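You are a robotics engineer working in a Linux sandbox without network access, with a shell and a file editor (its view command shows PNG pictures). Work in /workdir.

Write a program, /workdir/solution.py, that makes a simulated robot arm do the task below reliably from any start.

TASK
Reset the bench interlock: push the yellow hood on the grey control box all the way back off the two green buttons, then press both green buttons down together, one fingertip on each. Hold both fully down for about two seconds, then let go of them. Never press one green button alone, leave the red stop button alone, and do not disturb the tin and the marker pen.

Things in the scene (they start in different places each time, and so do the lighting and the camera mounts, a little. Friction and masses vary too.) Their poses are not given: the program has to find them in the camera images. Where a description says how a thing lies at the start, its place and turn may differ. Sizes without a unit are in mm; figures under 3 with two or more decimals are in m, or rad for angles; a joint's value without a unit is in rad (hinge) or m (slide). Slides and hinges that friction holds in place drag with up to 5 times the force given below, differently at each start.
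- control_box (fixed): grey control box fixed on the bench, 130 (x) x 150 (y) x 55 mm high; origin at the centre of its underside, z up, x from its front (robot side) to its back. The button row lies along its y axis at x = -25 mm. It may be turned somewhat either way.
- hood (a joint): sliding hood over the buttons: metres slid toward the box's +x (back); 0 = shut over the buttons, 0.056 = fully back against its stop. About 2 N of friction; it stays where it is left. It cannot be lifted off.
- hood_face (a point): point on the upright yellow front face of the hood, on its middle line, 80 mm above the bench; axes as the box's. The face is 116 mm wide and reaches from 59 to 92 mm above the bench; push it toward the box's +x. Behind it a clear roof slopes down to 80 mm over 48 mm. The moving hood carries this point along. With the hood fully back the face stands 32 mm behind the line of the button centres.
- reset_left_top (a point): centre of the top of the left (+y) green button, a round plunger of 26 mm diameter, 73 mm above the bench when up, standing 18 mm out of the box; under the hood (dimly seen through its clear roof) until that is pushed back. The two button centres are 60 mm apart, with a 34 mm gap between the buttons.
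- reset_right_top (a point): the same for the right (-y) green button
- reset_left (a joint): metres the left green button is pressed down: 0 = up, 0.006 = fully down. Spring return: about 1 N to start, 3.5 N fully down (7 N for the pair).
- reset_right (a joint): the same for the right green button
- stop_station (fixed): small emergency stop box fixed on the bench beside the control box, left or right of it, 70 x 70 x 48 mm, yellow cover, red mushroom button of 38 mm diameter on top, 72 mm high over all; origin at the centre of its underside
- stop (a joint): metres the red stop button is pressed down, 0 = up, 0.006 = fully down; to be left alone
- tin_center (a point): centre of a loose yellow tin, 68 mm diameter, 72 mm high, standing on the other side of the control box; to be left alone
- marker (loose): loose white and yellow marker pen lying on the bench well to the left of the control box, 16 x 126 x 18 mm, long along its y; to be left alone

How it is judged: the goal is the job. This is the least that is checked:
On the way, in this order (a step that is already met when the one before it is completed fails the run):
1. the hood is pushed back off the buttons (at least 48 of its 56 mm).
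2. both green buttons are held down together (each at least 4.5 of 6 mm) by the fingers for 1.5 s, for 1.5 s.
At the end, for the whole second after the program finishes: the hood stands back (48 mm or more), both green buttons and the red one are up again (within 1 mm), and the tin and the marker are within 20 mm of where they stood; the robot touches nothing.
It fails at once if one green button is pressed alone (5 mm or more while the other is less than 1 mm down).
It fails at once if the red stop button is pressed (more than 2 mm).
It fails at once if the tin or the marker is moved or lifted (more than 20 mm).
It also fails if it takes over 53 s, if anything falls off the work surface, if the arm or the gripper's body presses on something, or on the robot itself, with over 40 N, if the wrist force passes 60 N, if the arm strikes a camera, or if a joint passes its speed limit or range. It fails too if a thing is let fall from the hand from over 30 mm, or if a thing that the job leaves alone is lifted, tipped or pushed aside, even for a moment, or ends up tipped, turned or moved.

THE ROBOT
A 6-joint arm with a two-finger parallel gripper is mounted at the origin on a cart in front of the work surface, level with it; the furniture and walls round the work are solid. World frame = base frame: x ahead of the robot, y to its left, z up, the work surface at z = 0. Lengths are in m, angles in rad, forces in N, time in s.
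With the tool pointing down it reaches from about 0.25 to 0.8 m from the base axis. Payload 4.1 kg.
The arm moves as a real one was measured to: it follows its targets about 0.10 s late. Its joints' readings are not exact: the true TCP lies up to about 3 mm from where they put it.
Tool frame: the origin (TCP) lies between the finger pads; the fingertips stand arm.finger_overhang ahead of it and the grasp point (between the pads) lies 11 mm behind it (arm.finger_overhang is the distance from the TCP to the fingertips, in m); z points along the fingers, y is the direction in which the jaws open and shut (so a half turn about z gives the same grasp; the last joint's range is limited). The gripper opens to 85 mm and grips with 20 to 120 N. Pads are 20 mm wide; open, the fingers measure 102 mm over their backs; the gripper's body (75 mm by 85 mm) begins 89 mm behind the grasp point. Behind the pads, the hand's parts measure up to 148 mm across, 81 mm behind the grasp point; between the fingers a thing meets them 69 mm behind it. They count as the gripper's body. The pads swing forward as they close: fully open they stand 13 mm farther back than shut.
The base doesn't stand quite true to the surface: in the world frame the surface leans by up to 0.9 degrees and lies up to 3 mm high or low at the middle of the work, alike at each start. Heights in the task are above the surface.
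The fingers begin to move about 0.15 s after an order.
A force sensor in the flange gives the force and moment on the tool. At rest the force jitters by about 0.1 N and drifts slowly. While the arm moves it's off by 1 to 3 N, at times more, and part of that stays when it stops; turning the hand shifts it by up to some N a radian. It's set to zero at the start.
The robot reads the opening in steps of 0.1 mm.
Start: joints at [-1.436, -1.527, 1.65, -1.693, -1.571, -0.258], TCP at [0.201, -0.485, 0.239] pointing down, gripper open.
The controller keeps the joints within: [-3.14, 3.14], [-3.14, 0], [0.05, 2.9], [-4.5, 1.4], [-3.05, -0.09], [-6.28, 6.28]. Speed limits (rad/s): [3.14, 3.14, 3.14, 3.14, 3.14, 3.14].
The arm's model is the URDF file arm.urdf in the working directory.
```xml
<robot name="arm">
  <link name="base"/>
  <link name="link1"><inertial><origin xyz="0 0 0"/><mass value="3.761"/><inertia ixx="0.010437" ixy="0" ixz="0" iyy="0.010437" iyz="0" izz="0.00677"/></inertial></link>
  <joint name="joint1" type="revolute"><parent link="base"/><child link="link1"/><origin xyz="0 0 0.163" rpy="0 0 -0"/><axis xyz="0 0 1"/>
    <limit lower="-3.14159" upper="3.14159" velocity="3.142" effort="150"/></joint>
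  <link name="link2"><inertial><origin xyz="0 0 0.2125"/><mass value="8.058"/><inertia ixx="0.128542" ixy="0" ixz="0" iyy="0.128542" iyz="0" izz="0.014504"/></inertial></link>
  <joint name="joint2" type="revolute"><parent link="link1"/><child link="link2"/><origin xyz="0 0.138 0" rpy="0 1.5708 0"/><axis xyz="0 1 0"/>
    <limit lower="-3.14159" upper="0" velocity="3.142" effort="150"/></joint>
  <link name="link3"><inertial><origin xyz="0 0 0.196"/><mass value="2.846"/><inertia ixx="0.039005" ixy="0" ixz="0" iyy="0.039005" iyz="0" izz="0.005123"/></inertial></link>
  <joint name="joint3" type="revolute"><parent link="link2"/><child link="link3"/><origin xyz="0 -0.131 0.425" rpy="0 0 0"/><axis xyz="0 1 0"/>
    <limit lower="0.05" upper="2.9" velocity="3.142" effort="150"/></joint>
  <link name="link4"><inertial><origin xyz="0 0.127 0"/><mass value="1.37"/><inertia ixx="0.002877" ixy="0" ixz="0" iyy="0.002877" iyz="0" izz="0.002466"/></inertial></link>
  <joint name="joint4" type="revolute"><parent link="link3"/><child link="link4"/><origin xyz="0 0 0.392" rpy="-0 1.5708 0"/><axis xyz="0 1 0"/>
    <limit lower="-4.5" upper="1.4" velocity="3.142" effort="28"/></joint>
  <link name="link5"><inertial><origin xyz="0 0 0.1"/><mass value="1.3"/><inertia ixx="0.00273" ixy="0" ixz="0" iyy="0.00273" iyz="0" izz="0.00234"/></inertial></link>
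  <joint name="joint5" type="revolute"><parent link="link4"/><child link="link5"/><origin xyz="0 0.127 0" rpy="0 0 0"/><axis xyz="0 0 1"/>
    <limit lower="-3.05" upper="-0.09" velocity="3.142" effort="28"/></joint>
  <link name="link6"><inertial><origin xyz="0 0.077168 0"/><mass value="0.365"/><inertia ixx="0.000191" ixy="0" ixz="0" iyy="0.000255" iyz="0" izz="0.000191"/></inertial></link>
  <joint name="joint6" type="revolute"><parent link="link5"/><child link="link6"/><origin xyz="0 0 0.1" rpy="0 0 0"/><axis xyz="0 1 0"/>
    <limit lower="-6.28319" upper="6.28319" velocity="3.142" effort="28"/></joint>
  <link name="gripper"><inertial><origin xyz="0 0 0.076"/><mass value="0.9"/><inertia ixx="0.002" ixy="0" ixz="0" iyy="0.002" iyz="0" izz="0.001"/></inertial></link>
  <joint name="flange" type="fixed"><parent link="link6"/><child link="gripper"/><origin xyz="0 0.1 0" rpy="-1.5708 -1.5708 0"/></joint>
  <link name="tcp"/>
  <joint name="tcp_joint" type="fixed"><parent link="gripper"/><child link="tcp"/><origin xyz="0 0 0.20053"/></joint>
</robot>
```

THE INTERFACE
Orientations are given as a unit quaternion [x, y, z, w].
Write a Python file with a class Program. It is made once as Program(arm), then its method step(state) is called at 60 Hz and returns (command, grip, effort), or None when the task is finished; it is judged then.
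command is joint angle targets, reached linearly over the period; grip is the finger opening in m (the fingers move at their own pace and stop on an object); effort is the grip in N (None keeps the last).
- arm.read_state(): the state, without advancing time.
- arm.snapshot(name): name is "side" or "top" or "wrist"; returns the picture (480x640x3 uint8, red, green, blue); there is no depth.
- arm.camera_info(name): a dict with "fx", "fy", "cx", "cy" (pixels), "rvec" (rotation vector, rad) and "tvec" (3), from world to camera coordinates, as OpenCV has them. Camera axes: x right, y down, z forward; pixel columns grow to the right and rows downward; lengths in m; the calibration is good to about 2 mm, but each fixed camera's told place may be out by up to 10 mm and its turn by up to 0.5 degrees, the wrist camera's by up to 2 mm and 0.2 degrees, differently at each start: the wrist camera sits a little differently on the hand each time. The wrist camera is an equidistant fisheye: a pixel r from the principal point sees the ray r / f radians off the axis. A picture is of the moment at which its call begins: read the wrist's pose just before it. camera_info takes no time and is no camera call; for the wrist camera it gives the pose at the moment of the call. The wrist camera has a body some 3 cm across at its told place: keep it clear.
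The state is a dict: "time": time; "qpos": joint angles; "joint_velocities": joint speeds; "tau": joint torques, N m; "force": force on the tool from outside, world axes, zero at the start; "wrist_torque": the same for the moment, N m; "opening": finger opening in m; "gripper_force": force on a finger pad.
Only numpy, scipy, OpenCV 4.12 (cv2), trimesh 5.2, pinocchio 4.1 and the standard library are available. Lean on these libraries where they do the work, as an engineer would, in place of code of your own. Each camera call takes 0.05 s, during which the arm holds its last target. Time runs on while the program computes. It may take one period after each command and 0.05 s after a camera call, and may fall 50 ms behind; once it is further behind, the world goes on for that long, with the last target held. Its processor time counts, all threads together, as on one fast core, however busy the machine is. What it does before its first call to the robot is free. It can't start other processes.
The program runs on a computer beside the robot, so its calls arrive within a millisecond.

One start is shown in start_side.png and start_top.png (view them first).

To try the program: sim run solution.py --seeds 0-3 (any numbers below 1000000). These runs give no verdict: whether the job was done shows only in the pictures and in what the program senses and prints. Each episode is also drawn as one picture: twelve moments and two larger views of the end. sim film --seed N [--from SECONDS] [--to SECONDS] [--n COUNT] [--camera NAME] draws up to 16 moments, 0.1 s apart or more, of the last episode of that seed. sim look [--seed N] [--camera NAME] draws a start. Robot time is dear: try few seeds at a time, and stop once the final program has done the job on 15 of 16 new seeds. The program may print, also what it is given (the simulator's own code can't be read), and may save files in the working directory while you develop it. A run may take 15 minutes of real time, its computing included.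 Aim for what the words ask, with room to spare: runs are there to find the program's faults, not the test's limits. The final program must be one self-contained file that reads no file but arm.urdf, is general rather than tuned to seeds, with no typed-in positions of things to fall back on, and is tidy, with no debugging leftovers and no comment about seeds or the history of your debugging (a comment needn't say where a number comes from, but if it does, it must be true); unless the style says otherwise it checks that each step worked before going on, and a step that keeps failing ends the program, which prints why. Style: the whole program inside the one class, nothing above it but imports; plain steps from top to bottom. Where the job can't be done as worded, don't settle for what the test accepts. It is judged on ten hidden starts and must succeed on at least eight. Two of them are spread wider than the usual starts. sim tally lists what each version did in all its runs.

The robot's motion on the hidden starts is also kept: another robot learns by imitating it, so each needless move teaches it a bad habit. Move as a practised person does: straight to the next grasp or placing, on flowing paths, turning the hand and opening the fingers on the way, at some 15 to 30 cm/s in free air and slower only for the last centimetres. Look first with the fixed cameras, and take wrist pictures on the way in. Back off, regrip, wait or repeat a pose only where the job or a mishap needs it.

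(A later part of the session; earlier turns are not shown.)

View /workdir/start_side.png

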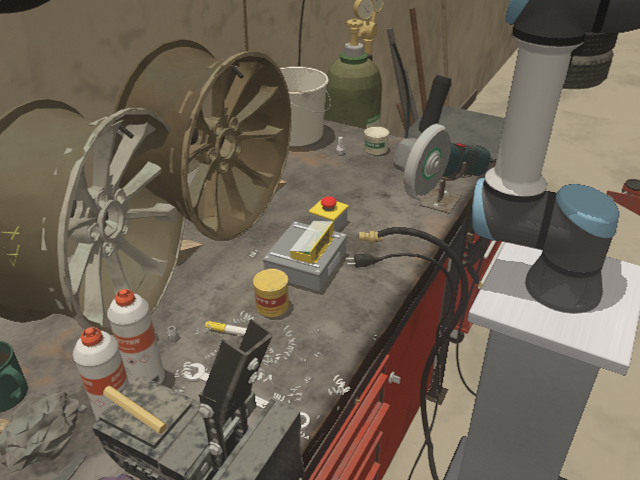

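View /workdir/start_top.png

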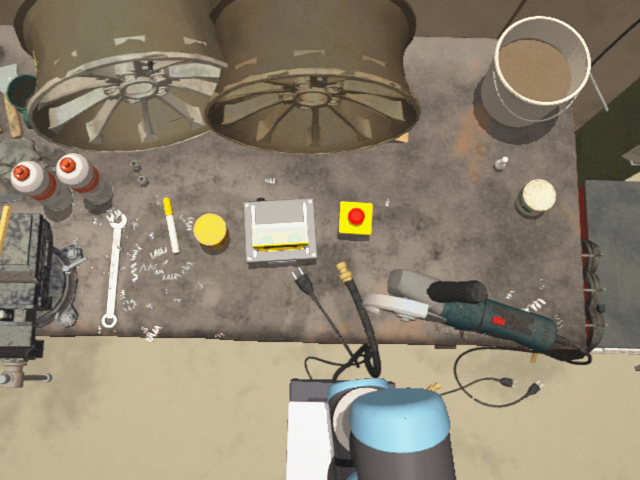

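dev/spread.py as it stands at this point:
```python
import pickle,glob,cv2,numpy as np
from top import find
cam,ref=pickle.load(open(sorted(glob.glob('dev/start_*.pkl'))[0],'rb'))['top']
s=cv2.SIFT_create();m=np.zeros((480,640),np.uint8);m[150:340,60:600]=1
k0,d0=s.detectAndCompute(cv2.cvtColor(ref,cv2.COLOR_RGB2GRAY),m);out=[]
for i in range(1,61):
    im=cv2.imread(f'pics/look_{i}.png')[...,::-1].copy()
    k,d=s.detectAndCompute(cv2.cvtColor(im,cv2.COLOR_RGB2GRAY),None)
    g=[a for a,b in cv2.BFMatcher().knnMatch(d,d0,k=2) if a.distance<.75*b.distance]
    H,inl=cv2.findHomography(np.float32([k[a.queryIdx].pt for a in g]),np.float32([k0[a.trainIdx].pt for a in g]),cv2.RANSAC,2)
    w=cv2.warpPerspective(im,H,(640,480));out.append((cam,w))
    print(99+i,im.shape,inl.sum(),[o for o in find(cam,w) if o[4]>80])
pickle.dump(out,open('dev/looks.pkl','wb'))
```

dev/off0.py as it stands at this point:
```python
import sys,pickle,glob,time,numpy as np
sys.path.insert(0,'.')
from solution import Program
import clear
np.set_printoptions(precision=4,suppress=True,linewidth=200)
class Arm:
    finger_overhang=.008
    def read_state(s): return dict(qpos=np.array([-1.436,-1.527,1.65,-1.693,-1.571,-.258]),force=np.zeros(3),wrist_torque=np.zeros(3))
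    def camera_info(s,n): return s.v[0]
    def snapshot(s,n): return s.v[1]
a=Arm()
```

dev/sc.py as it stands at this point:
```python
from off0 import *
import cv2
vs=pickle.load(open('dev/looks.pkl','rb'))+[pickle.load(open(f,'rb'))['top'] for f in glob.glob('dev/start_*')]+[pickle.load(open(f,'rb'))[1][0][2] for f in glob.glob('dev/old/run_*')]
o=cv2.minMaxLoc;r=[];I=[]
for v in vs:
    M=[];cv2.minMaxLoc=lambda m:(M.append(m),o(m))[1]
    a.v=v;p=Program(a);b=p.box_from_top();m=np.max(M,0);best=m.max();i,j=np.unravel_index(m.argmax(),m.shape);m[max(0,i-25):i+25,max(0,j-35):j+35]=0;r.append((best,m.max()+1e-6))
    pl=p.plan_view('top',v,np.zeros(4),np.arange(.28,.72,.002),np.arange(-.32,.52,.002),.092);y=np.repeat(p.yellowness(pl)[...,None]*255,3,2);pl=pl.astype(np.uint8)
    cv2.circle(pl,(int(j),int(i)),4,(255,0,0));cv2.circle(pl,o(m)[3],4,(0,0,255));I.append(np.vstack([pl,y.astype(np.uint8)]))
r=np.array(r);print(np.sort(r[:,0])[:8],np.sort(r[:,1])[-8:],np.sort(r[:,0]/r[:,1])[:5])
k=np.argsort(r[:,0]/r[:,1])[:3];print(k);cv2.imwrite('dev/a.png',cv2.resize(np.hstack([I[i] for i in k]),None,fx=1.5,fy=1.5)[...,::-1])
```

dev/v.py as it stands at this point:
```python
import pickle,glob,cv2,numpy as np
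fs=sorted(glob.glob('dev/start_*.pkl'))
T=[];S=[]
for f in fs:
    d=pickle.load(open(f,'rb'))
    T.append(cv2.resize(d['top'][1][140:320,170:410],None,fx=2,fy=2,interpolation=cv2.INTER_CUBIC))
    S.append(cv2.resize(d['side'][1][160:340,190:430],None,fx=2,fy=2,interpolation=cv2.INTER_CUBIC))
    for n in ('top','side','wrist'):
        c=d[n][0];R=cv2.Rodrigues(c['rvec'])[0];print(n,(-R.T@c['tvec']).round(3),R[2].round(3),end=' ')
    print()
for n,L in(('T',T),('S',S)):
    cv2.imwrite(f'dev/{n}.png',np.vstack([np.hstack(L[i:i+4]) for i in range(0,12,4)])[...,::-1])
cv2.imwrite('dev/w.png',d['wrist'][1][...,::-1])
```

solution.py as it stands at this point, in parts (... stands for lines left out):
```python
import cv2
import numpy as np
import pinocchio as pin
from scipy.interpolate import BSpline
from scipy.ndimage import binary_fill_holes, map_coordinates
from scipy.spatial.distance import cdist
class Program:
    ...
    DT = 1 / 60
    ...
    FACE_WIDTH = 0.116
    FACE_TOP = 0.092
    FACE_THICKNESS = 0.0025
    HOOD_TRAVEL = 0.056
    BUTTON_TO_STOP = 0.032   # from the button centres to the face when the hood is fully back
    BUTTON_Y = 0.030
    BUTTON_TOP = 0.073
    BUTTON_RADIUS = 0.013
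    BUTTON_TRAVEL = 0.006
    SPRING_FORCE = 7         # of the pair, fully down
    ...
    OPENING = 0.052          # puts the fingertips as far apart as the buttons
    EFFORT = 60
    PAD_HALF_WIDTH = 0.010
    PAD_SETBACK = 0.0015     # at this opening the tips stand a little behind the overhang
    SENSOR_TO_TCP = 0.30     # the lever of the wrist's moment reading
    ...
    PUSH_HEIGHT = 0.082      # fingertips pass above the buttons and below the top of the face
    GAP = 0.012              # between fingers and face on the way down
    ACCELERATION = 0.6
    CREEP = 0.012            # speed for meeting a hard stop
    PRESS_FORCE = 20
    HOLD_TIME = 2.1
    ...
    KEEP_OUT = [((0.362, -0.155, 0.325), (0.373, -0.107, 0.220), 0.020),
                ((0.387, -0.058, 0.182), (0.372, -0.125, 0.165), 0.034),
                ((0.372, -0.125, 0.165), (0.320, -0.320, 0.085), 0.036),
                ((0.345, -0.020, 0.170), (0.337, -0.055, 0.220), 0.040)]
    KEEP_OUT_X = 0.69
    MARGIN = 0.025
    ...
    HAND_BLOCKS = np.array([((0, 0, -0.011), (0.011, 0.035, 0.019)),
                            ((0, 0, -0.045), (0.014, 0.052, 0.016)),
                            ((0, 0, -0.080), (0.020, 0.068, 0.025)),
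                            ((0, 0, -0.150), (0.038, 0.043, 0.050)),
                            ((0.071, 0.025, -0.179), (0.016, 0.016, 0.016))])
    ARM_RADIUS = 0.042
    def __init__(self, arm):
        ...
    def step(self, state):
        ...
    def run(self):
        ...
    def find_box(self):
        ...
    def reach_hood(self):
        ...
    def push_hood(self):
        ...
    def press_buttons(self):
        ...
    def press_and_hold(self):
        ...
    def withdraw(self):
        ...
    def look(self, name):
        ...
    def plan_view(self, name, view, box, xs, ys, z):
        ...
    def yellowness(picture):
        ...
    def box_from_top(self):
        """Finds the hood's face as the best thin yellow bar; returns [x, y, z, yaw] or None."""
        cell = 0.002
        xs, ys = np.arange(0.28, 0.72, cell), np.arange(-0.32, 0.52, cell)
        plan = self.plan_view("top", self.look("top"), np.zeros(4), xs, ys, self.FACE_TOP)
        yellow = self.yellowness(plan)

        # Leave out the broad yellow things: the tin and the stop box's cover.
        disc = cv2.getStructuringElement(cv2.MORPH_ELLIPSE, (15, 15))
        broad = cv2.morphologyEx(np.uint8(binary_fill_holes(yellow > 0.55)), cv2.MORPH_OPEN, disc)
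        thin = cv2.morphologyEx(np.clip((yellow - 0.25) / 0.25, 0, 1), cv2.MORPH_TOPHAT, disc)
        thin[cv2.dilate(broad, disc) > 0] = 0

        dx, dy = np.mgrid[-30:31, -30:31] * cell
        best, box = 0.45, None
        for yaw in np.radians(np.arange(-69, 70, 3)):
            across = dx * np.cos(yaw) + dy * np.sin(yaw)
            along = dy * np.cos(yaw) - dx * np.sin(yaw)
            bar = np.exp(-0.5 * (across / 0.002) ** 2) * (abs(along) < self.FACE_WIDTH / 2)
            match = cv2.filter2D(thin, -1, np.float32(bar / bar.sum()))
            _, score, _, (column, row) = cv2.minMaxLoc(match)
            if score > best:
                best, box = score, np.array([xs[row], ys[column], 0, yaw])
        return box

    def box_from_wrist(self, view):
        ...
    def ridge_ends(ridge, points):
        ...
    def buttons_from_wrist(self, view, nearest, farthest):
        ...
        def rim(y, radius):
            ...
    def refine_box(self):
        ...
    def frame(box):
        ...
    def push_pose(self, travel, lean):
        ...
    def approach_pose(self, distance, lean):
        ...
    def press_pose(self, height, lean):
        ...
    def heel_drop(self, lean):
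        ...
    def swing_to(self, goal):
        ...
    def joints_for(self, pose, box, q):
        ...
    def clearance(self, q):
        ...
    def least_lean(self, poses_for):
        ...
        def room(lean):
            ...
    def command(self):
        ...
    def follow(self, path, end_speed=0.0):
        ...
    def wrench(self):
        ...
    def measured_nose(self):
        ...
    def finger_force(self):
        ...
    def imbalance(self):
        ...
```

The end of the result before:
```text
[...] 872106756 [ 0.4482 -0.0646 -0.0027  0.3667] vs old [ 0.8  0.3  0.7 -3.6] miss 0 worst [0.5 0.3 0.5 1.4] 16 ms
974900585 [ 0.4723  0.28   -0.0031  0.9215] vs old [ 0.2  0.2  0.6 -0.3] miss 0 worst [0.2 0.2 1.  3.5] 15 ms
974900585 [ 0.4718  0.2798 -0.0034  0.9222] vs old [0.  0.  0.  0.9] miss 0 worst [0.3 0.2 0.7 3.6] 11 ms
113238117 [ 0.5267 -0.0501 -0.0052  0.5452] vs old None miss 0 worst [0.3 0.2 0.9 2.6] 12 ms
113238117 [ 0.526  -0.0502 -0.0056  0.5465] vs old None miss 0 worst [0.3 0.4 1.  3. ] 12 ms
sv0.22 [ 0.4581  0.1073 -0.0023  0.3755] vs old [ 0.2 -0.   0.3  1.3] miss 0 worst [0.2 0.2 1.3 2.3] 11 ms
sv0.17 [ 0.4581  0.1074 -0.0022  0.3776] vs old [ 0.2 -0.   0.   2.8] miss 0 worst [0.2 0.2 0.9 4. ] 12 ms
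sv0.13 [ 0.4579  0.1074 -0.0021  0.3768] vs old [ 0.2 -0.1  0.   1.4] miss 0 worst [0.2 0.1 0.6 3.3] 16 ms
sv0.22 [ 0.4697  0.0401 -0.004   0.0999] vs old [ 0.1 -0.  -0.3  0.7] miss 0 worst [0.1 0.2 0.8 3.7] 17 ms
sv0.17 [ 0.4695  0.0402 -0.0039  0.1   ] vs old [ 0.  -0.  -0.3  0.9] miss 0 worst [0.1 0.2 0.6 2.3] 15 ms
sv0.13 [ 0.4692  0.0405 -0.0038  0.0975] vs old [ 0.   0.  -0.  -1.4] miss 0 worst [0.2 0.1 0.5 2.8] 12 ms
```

```bash
cd /workdir; n0=$(ls pics/look_* | wc -l); for s in $(seq 200 279); do sim look --seed $s --camera top >/dev/null; done; sed -i 's/range(1,61)/range(1,141)/; s/^    print(99.*//' dev/spread.py; python3 dev/spread.py; python3 dev/sc.py
```

View /workdir/dev/a.png

```text
[0.4886 0.6604 0.6765 0.677  0.6978 0.7036 0.7063 0.7089] [0.4321 0.434  0.4495 0.4584 0.4623 0.4637 0.4757 0.5003] [1.4699 1.6374 1.7519 1.8301 1.8684]
[ 79  75 154]
```

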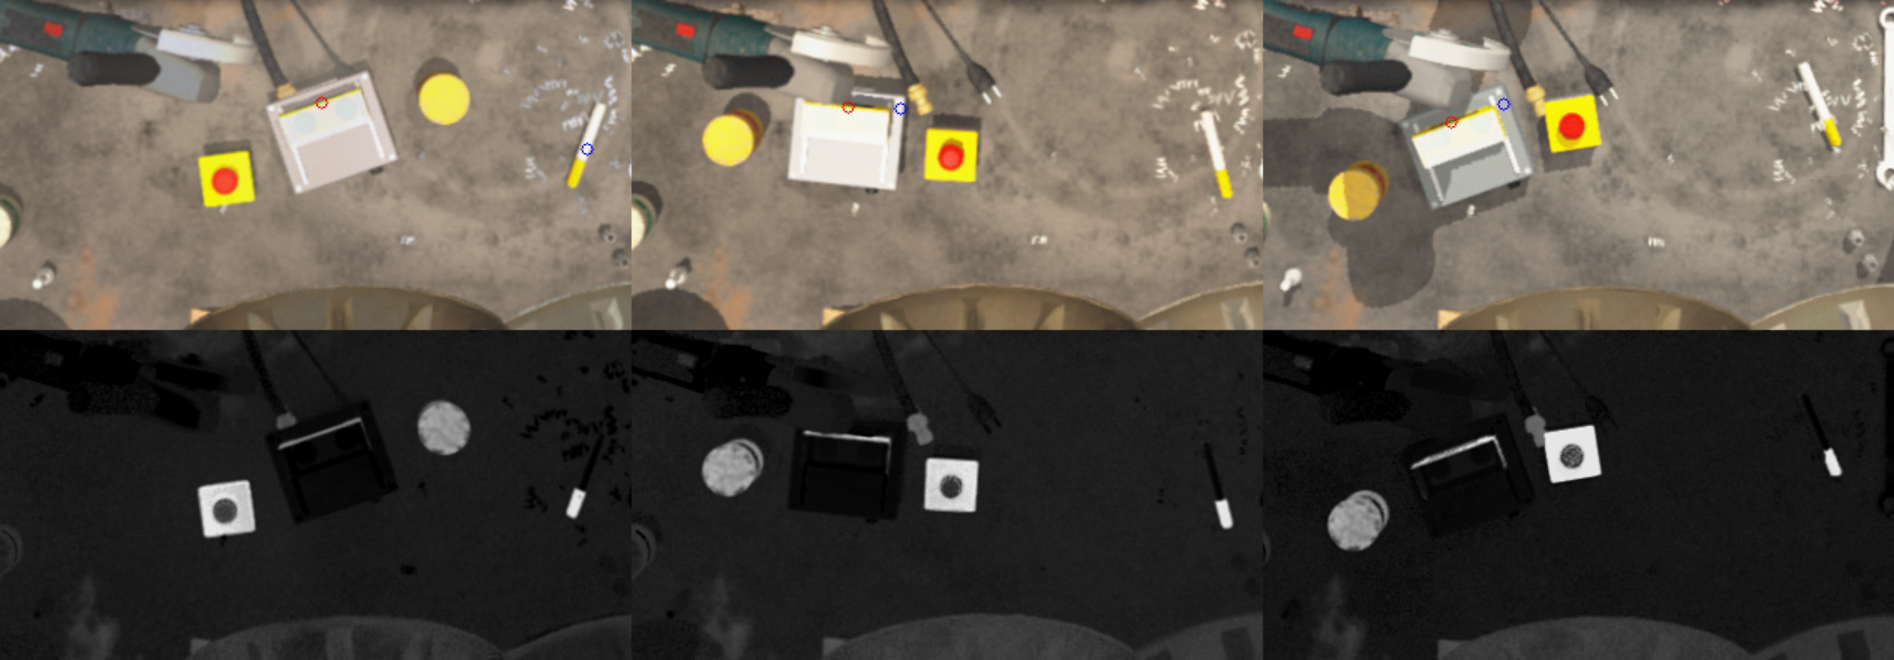

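```bash
cd /workdir; python3 - <<'E'
s=open('solution.py').read()
a="thin = cv2.morphologyEx(np.clip((yellow - 0.25) / 0.25, 0, 1), cv2.MORPH_TOPHAT, disc)"
assert a in s
s=s.replace(a,"thin = np.clip((cv2.morphologyEx(yellow, cv2.MORPH_TOPHAT, disc) - 0.12) / 0.25, 0, 1)")
open('solution.py','w').write(s)
E
python3 dev/sc.py; cat > dev/cmp.py <<'E'
from off0 import *
import v1
D=[];B=[]
for v in pickle.load(open('dev/looks.pkl','rb')):
    a.v=v;b=Program(a).box_from_top();D.append(b-v1.Program(a).box_from_top());B.append(b)
print(abs(np.array(D)).max(0),np.min(B,0),np.max(B,0))
E
python3 dev/cmp.py
```

```text
[0.7268 0.7576 0.7878 0.7957 0.809  0.819  0.8297 0.8327] [0.4604 0.4683 0.4688 0.4888 0.5149 0.5163 0.5172 0.5366] [1.6694 1.6929 1.7749 1.8722 1.8893]
[ 75 154   6]
[0.002  0.004  0.     0.0524] [ 0.394  -0.082   0.     -0.5236] [0.542  0.33   0.     0.8901]
```

```bash
cd /workdir; sim run solution.py --seeds 511 | grep -v drawn; sim run solution.py --seeds 700-707 | grep -v "drawn\|printed"
```

```text
seed 511: ran (10.87 s, 0.07 s of it while the program computed)
  peaks (forces smoothed over 0.04 s; joint_speed as a share of its limit): {'wrist_N': 22.6, 'joint_speed': 0.18}
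  printed:
    The hood is at its stop, 33.0 mm behind the button centres.
    Held both buttons 6.6 mm down for 2.1 s, with 9.1 N on the lighter finger.
1 run
seed 700: ran (11.5 s, 0.07 s of it while the program computed)
  peaks (forces smoothed over 0.04 s; joint_speed as a share of its limit): {'wrist_N': 27.27, 'joint_speed': 0.17}
    The hood is at its stop, 32.5 mm behind the button centres.
    Held both buttons 6.3 mm down for 2.1 s, with 9.3 N on the lighter finger.
seed 701: ran (11.78 s, 0.05 s of it while the program computed)
  peaks (forces smoothed over 0.04 s; joint_speed as a share of its limit): {'wrist_N': 27.1, 'joint_speed': 0.17}
    The hood is at its stop, 33.0 mm behind the button centres.
    Held both buttons 6.4 mm down for 2.1 s, with 9.3 N on the lighter finger.
seed 702: ran (11.22 s, 0.08 s of it while the program computed)
  peaks (forces smoothed over 0.04 s; joint_speed as a share of its limit): {'wrist_N': 24.45, 'joint_speed': 0.19}
    The hood is at its stop, 32.0 mm behind the button centres.
    Held both buttons 6.8 mm down for 2.1 s, with 8.8 N on the lighter finger.
seed 703: ran (11.91 s, 0.06 s of it while the program computed)
  peaks (forces smoothed over 0.04 s; joint_speed as a share of its limit): {'wrist_N': 25.86, 'joint_speed': 0.17}
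    The hood is at its stop, 30.5 mm behind the button centres.
    Held both buttons 6.3 mm down for 2.1 s, with 9.3 N on the lighter finger.
seed 704: ran (11.53 s, 0.1 s of it while the program computed)
  peaks (forces smoothed over 0.04 s; joint_speed as a share of its limit): {'wrist_N': 28.08, 'joint_speed': 0.17}
    The hood is at its stop, 30.0 mm behind the button centres.
    Held both buttons 6.4 mm down for 2.1 s, with 9.3 N on the lighter finger.
seed 705: ran (10.95 s, 0.08 s of it while the program computed)
  peaks (forces smoothed over 0.04 s; joint_speed as a share of its limit): {'wrist_N': 23.74, 'joint_speed': 0.17}
    The hood is at its stop, 32.0 mm behind the button centres.
    Held both buttons 6.4 mm down for 2.1 s, with 9.4 N on the lighter finger.
seed 706: ran (11.15 s, 0.07 s of it while the program computed)
  peaks (forces smoothed over 0.04 s; joint_speed as a share of its limit): {'wrist_N': 24.61, 'joint_speed': 0.17}
    The hood is at its stop, 32.0 mm behind the button centres.
    Held both buttons 6.6 mm down for 2.1 s, with 9.2 N on the lighter finger.
seed 707: ran (10.89 s, 0.16 s of it while the program computed)
  peaks (forces smoothed over 0.04 s; joint_speed as a share of its limit): {'wrist_N': 22.7, 'joint_speed': 0.17}
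    The hood is at its stop, 31.5 mm behind the button centres.
    Held both buttons 6.6 mm down for 2.1 s, with 9.3 N on the lighter finger.
8 run
```

```bash
cd /workdir; sim run solution.py --seeds 708-715 | grep -v "drawn\|printed"; python3 - <<'E'
import cv2,glob,numpy as np
for n,r in(('a',range(700,708)),('b',range(708,716))):
    L=[]
    for s in r:
        im=cv2.imread(glob.glob(f'pics/film_*_{s}.png')[0])
        L.append(cv2.putText(np.hstack([np.vstack([im[:225,:300],im[450:675,900:]]),im[675:1125,:600]]),str(s),(310,440),0,1,(0,255,255),2))
    cv2.imwrite(f'dev/{n}.png',np.vstack([np.hstack(L[i:i+2]) for i in range(0,8,2)]))
E
rm -f t.py probe.py survey.py; sim tally
```

View /workdir/dev/a.png

View /workdir/dev/b.png

```text
seed 708: ran (12.25 s, 0.08 s of it while the program computed)
  peaks (forces smoothed over 0.04 s; joint_speed as a share of its limit): {'wrist_N': 28.07, 'joint_speed': 0.17}
    The hood is at its stop, 33.0 mm behind the button centres.
    Held both buttons 6.1 mm down for 2.1 s, with 9.4 N on the lighter finger.
seed 709: ran (11.51 s, 0.14 s of it while the program computed)
  peaks (forces smoothed over 0.04 s; joint_speed as a share of its limit): {'wrist_N': 28.57, 'joint_speed': 0.17}
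    The hood is at its stop, 31.5 mm behind the button centres.
    Held both buttons 6.1 mm down for 2.1 s, with 9.4 N on the lighter finger.
seed 710: ran (10.58 s, 0.05 s of it while the program computed)
  peaks (forces smoothed over 0.04 s; joint_speed as a share of its limit): {'wrist_N': 24.77, 'joint_speed': 0.17}
    The hood is at its stop, 30.5 mm behind the button centres.
    Held both buttons 6.4 mm down for 2.1 s, with 9.4 N on the lighter finger.
seed 711: ran (11.16 s, 0.17 s of it while the program computed)
  peaks (forces smoothed over 0.04 s; joint_speed as a share of its limit): {'wrist_N': 24.49, 'joint_speed': 0.17}
    The hood is at its stop, 31.5 mm behind the button centres.
    Held both buttons 6.6 mm down for 2.1 s, with 9.3 N on the lighter finger.
seed 712: ran (11.42 s, 0.1 s of it while the program computed)
  peaks (forces smoothed over 0.04 s; joint_speed as a share of its limit): {'wrist_N': 27.52, 'joint_speed': 0.17}
    The hood is at its stop, 32.0 mm behind the button centres.
    Held both buttons 6.4 mm down for 2.1 s, with 9.3 N on the lighter finger.
seed 713: ran (11.1 s)
  peaks (forces smoothed over 0.04 s; joint_speed as a share of its limit): {'wrist_N': 26.65, 'joint_speed': 0.17}
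    The hood is at its stop, 30.5 mm behind the button centres.
    Held both buttons 6.3 mm down for 2.1 s, with 9.3 N on the lighter finger.
seed 714: ran (11.29 s, 0.11 s of it while the program computed)
  peaks (forces smoothed over 0.04 s; joint_speed as a share of its limit): {'wrist_N': 24.09, 'joint_speed': 0.18}
    The hood is at its stop, 33.0 mm behind the button centres.
    Held both buttons 6.7 mm down for 2.1 s, with 9.2 N on the lighter finger.
seed 715: ran (11.2 s, 0.12 s of it while the program computed)
  peaks (forces smoothed over 0.04 s; joint_speed as a share of its limit): {'wrist_N': 25.41, 'joint_speed': 0.17}
    The hood is at its stop, 31.0 mm behind the button centres.
    Held both buttons 6.3 mm down for 2.1 s, with 9.4 N on the lighter finger.
8 run
version 1, probe.py: 12 runs, on seeds 0-11; peak wrist force 0 N, highest fall 0 mm, largest shift of a thing to be left alone 0 mm
version 2, survey.py: 2 runs, on seeds 2-3; peak wrist force 1 N, highest fall 0 mm, largest shift of a thing to be left alone 0 mm
version 3, t.py: 2 runs, on seeds 3,130; peak wrist force 28 N, highest fall 0 mm, largest shift of a thing to be left alone 0 mm
version 4, t.py: 4 runs, on seeds 106,120,126,137; peak wrist force 24 N, highest fall 0 mm, largest shift of a thing to be left alone 0 mm
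version 5, t.py: 1 runs, on seeds 143; peak wrist force 26 N, highest fall 0 mm, largest shift of a thing to be left alone 0 mm
version 6, solution.py: 16 runs, on seeds 500-515; peak wrist force 31 N, highest fall 0 mm, largest shift of a thing to be left alone 0 mm
version 7, t.py: 1 runs, on seeds 511; peak wrist force 2 N, highest fall 0 mm, largest shift of a thing to be left alone 0 mm
version 8, solution.py as it stands: 17 runs, on seeds 511,700-715; peak wrist force 29 N, highest fall 0 mm, largest shift of a thing to be left alone 0 mm
```

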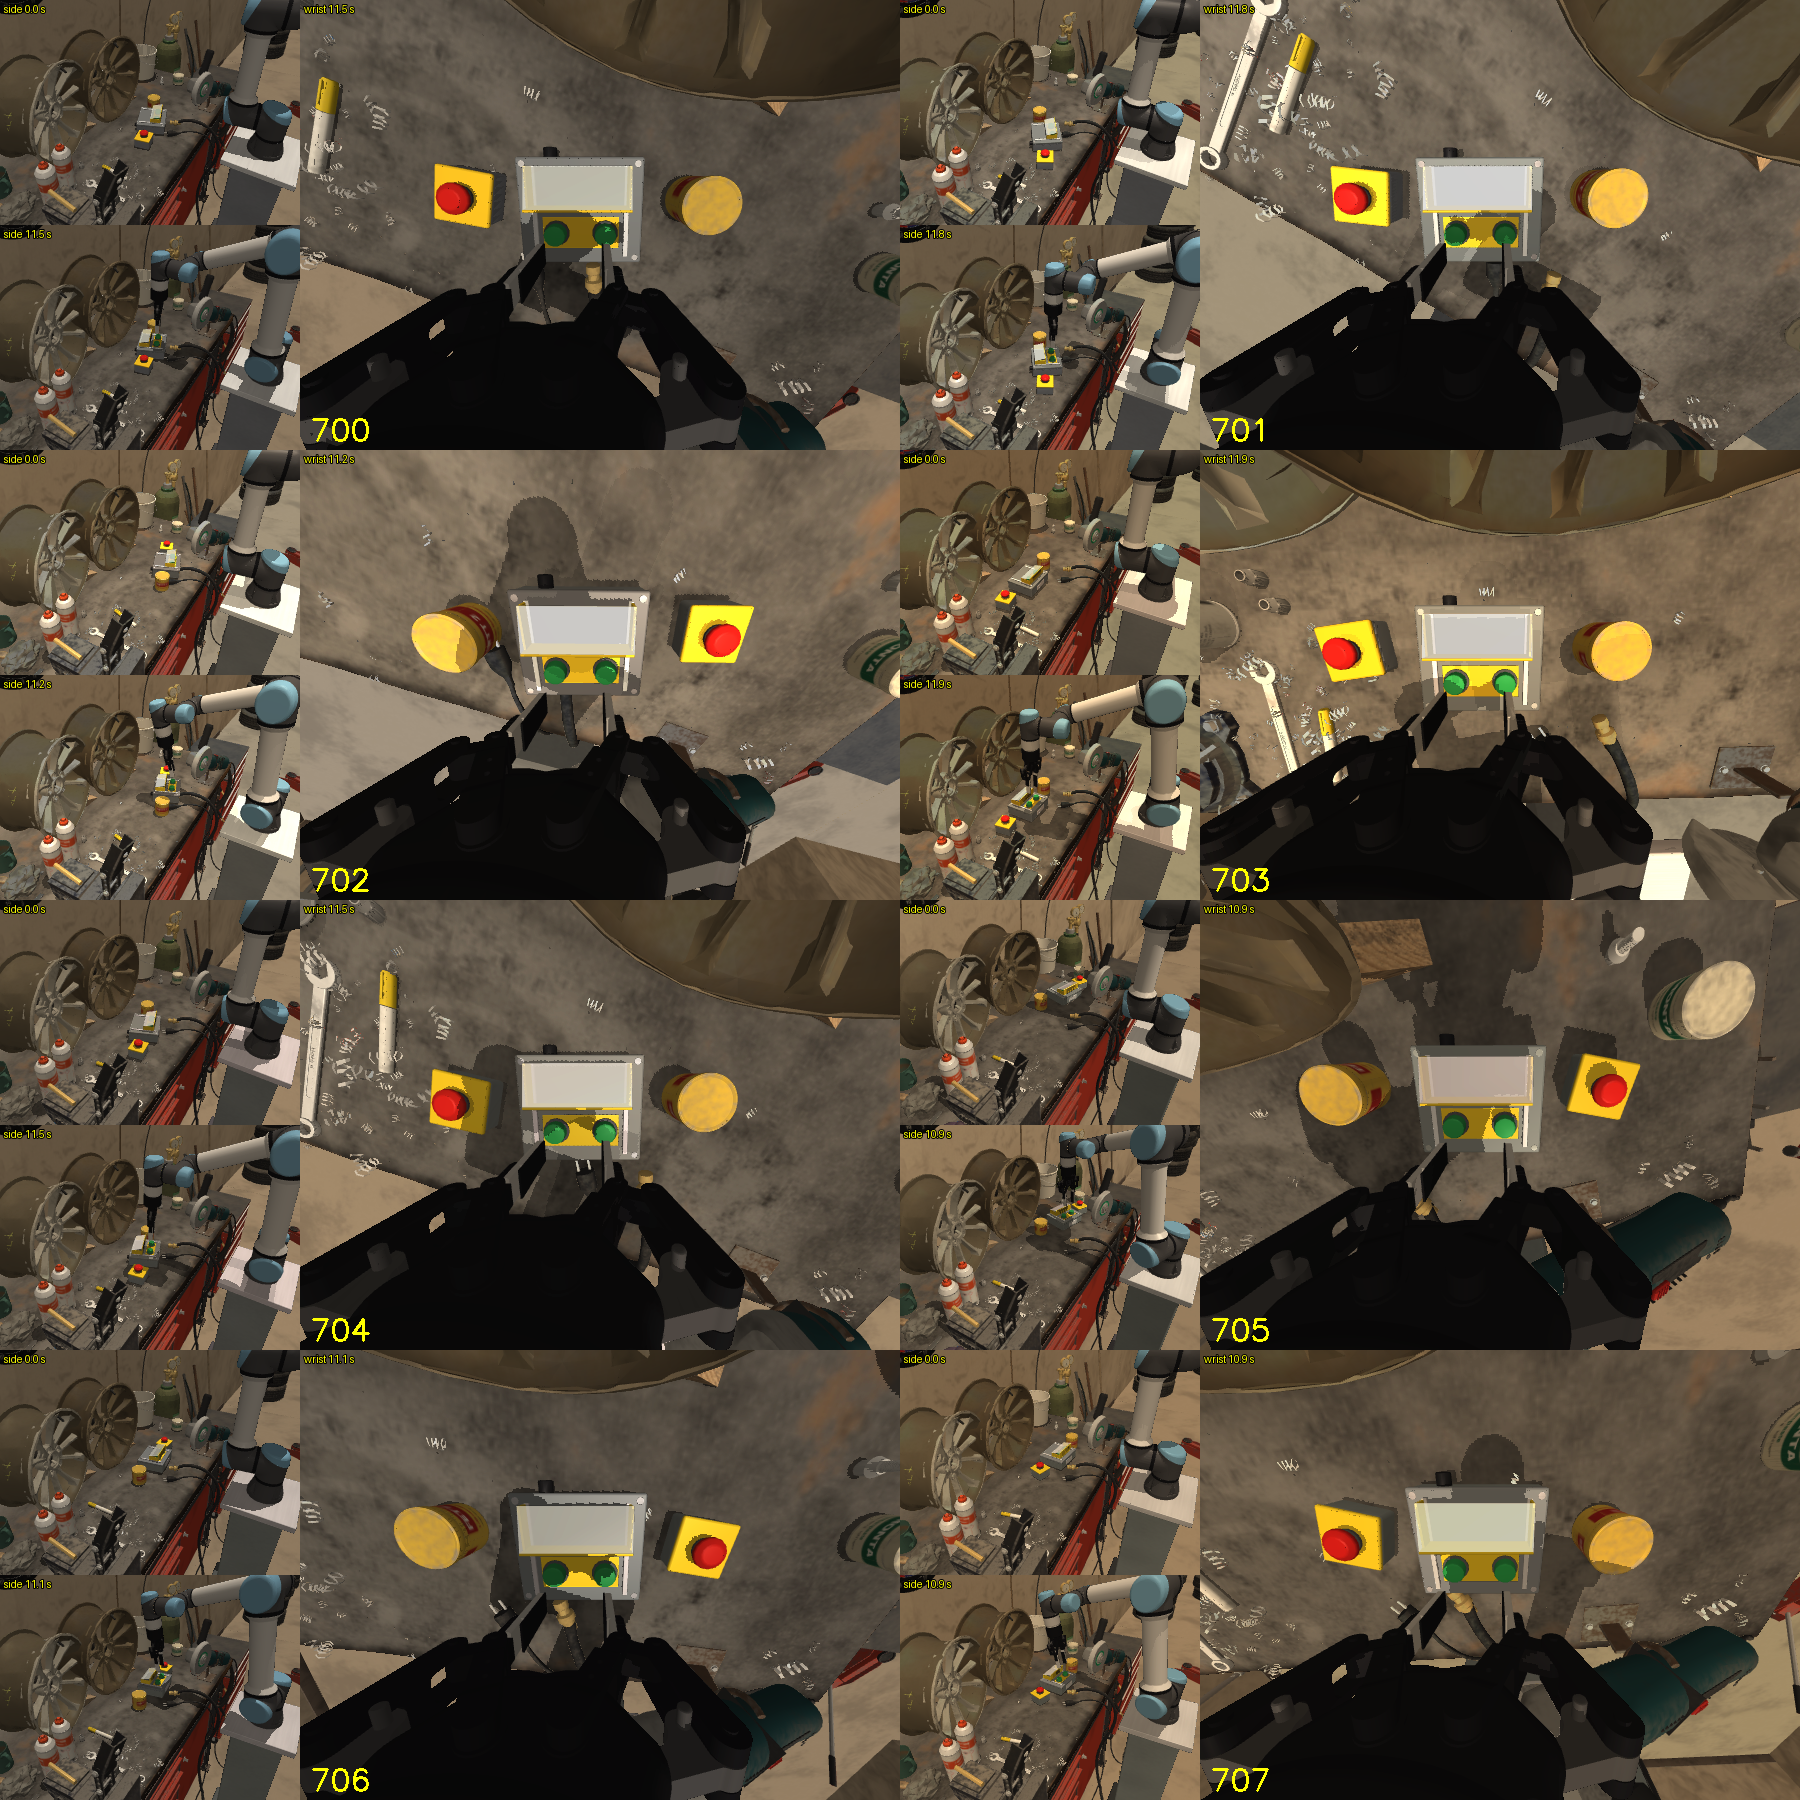

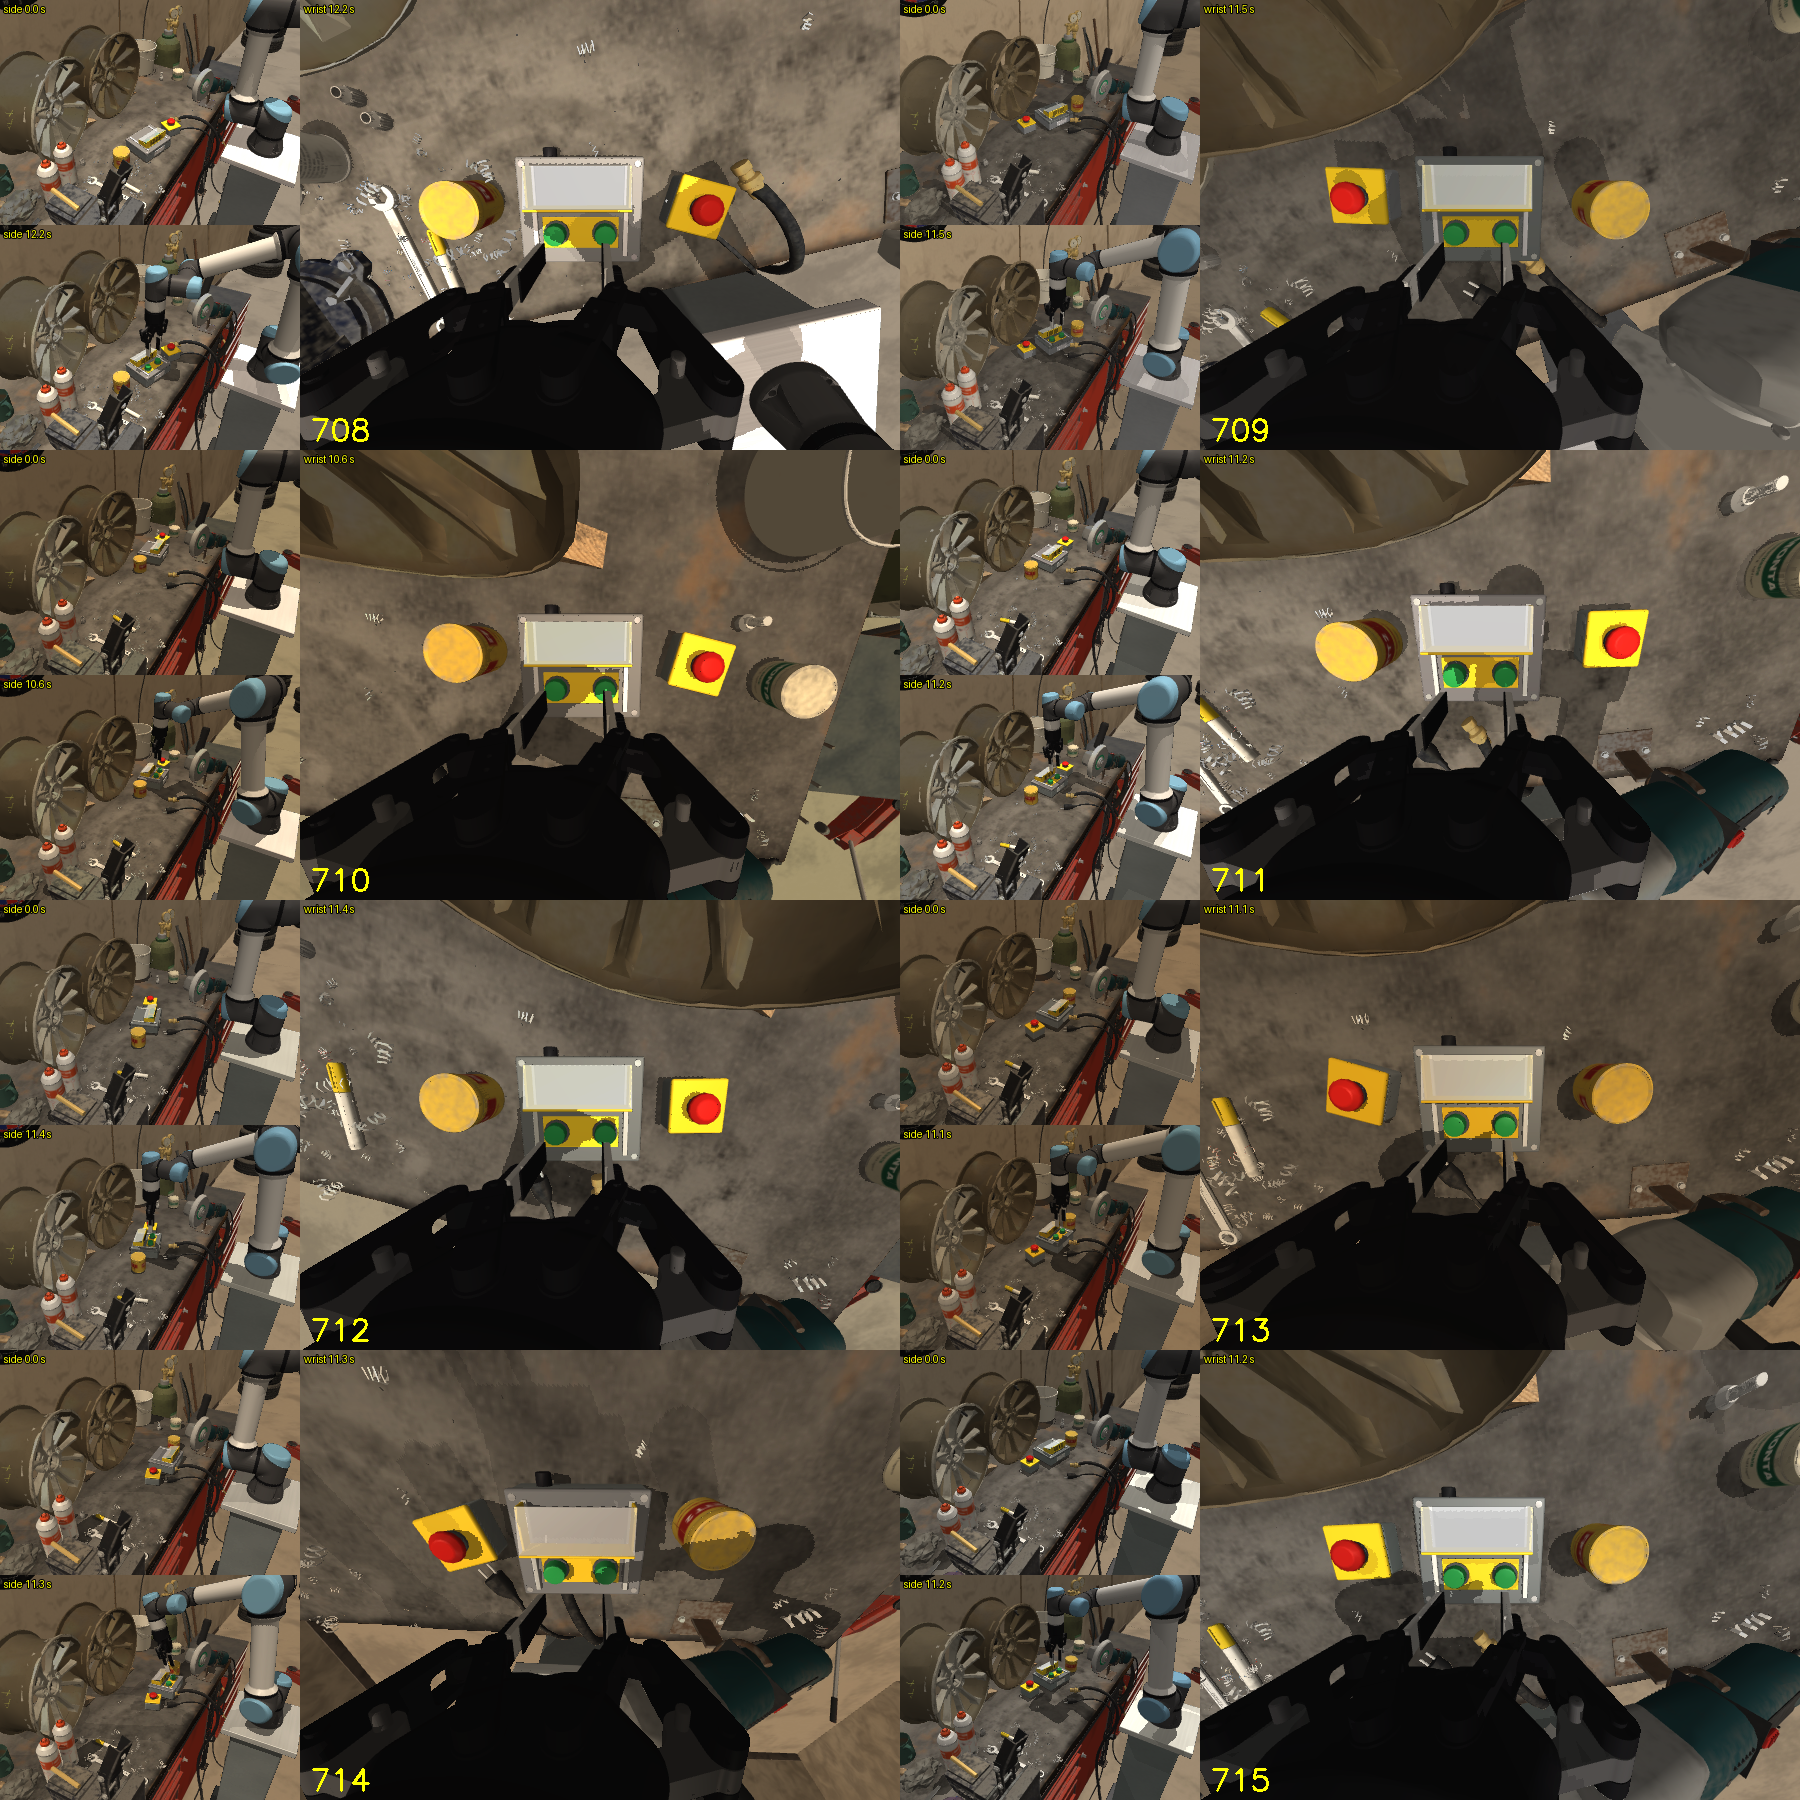

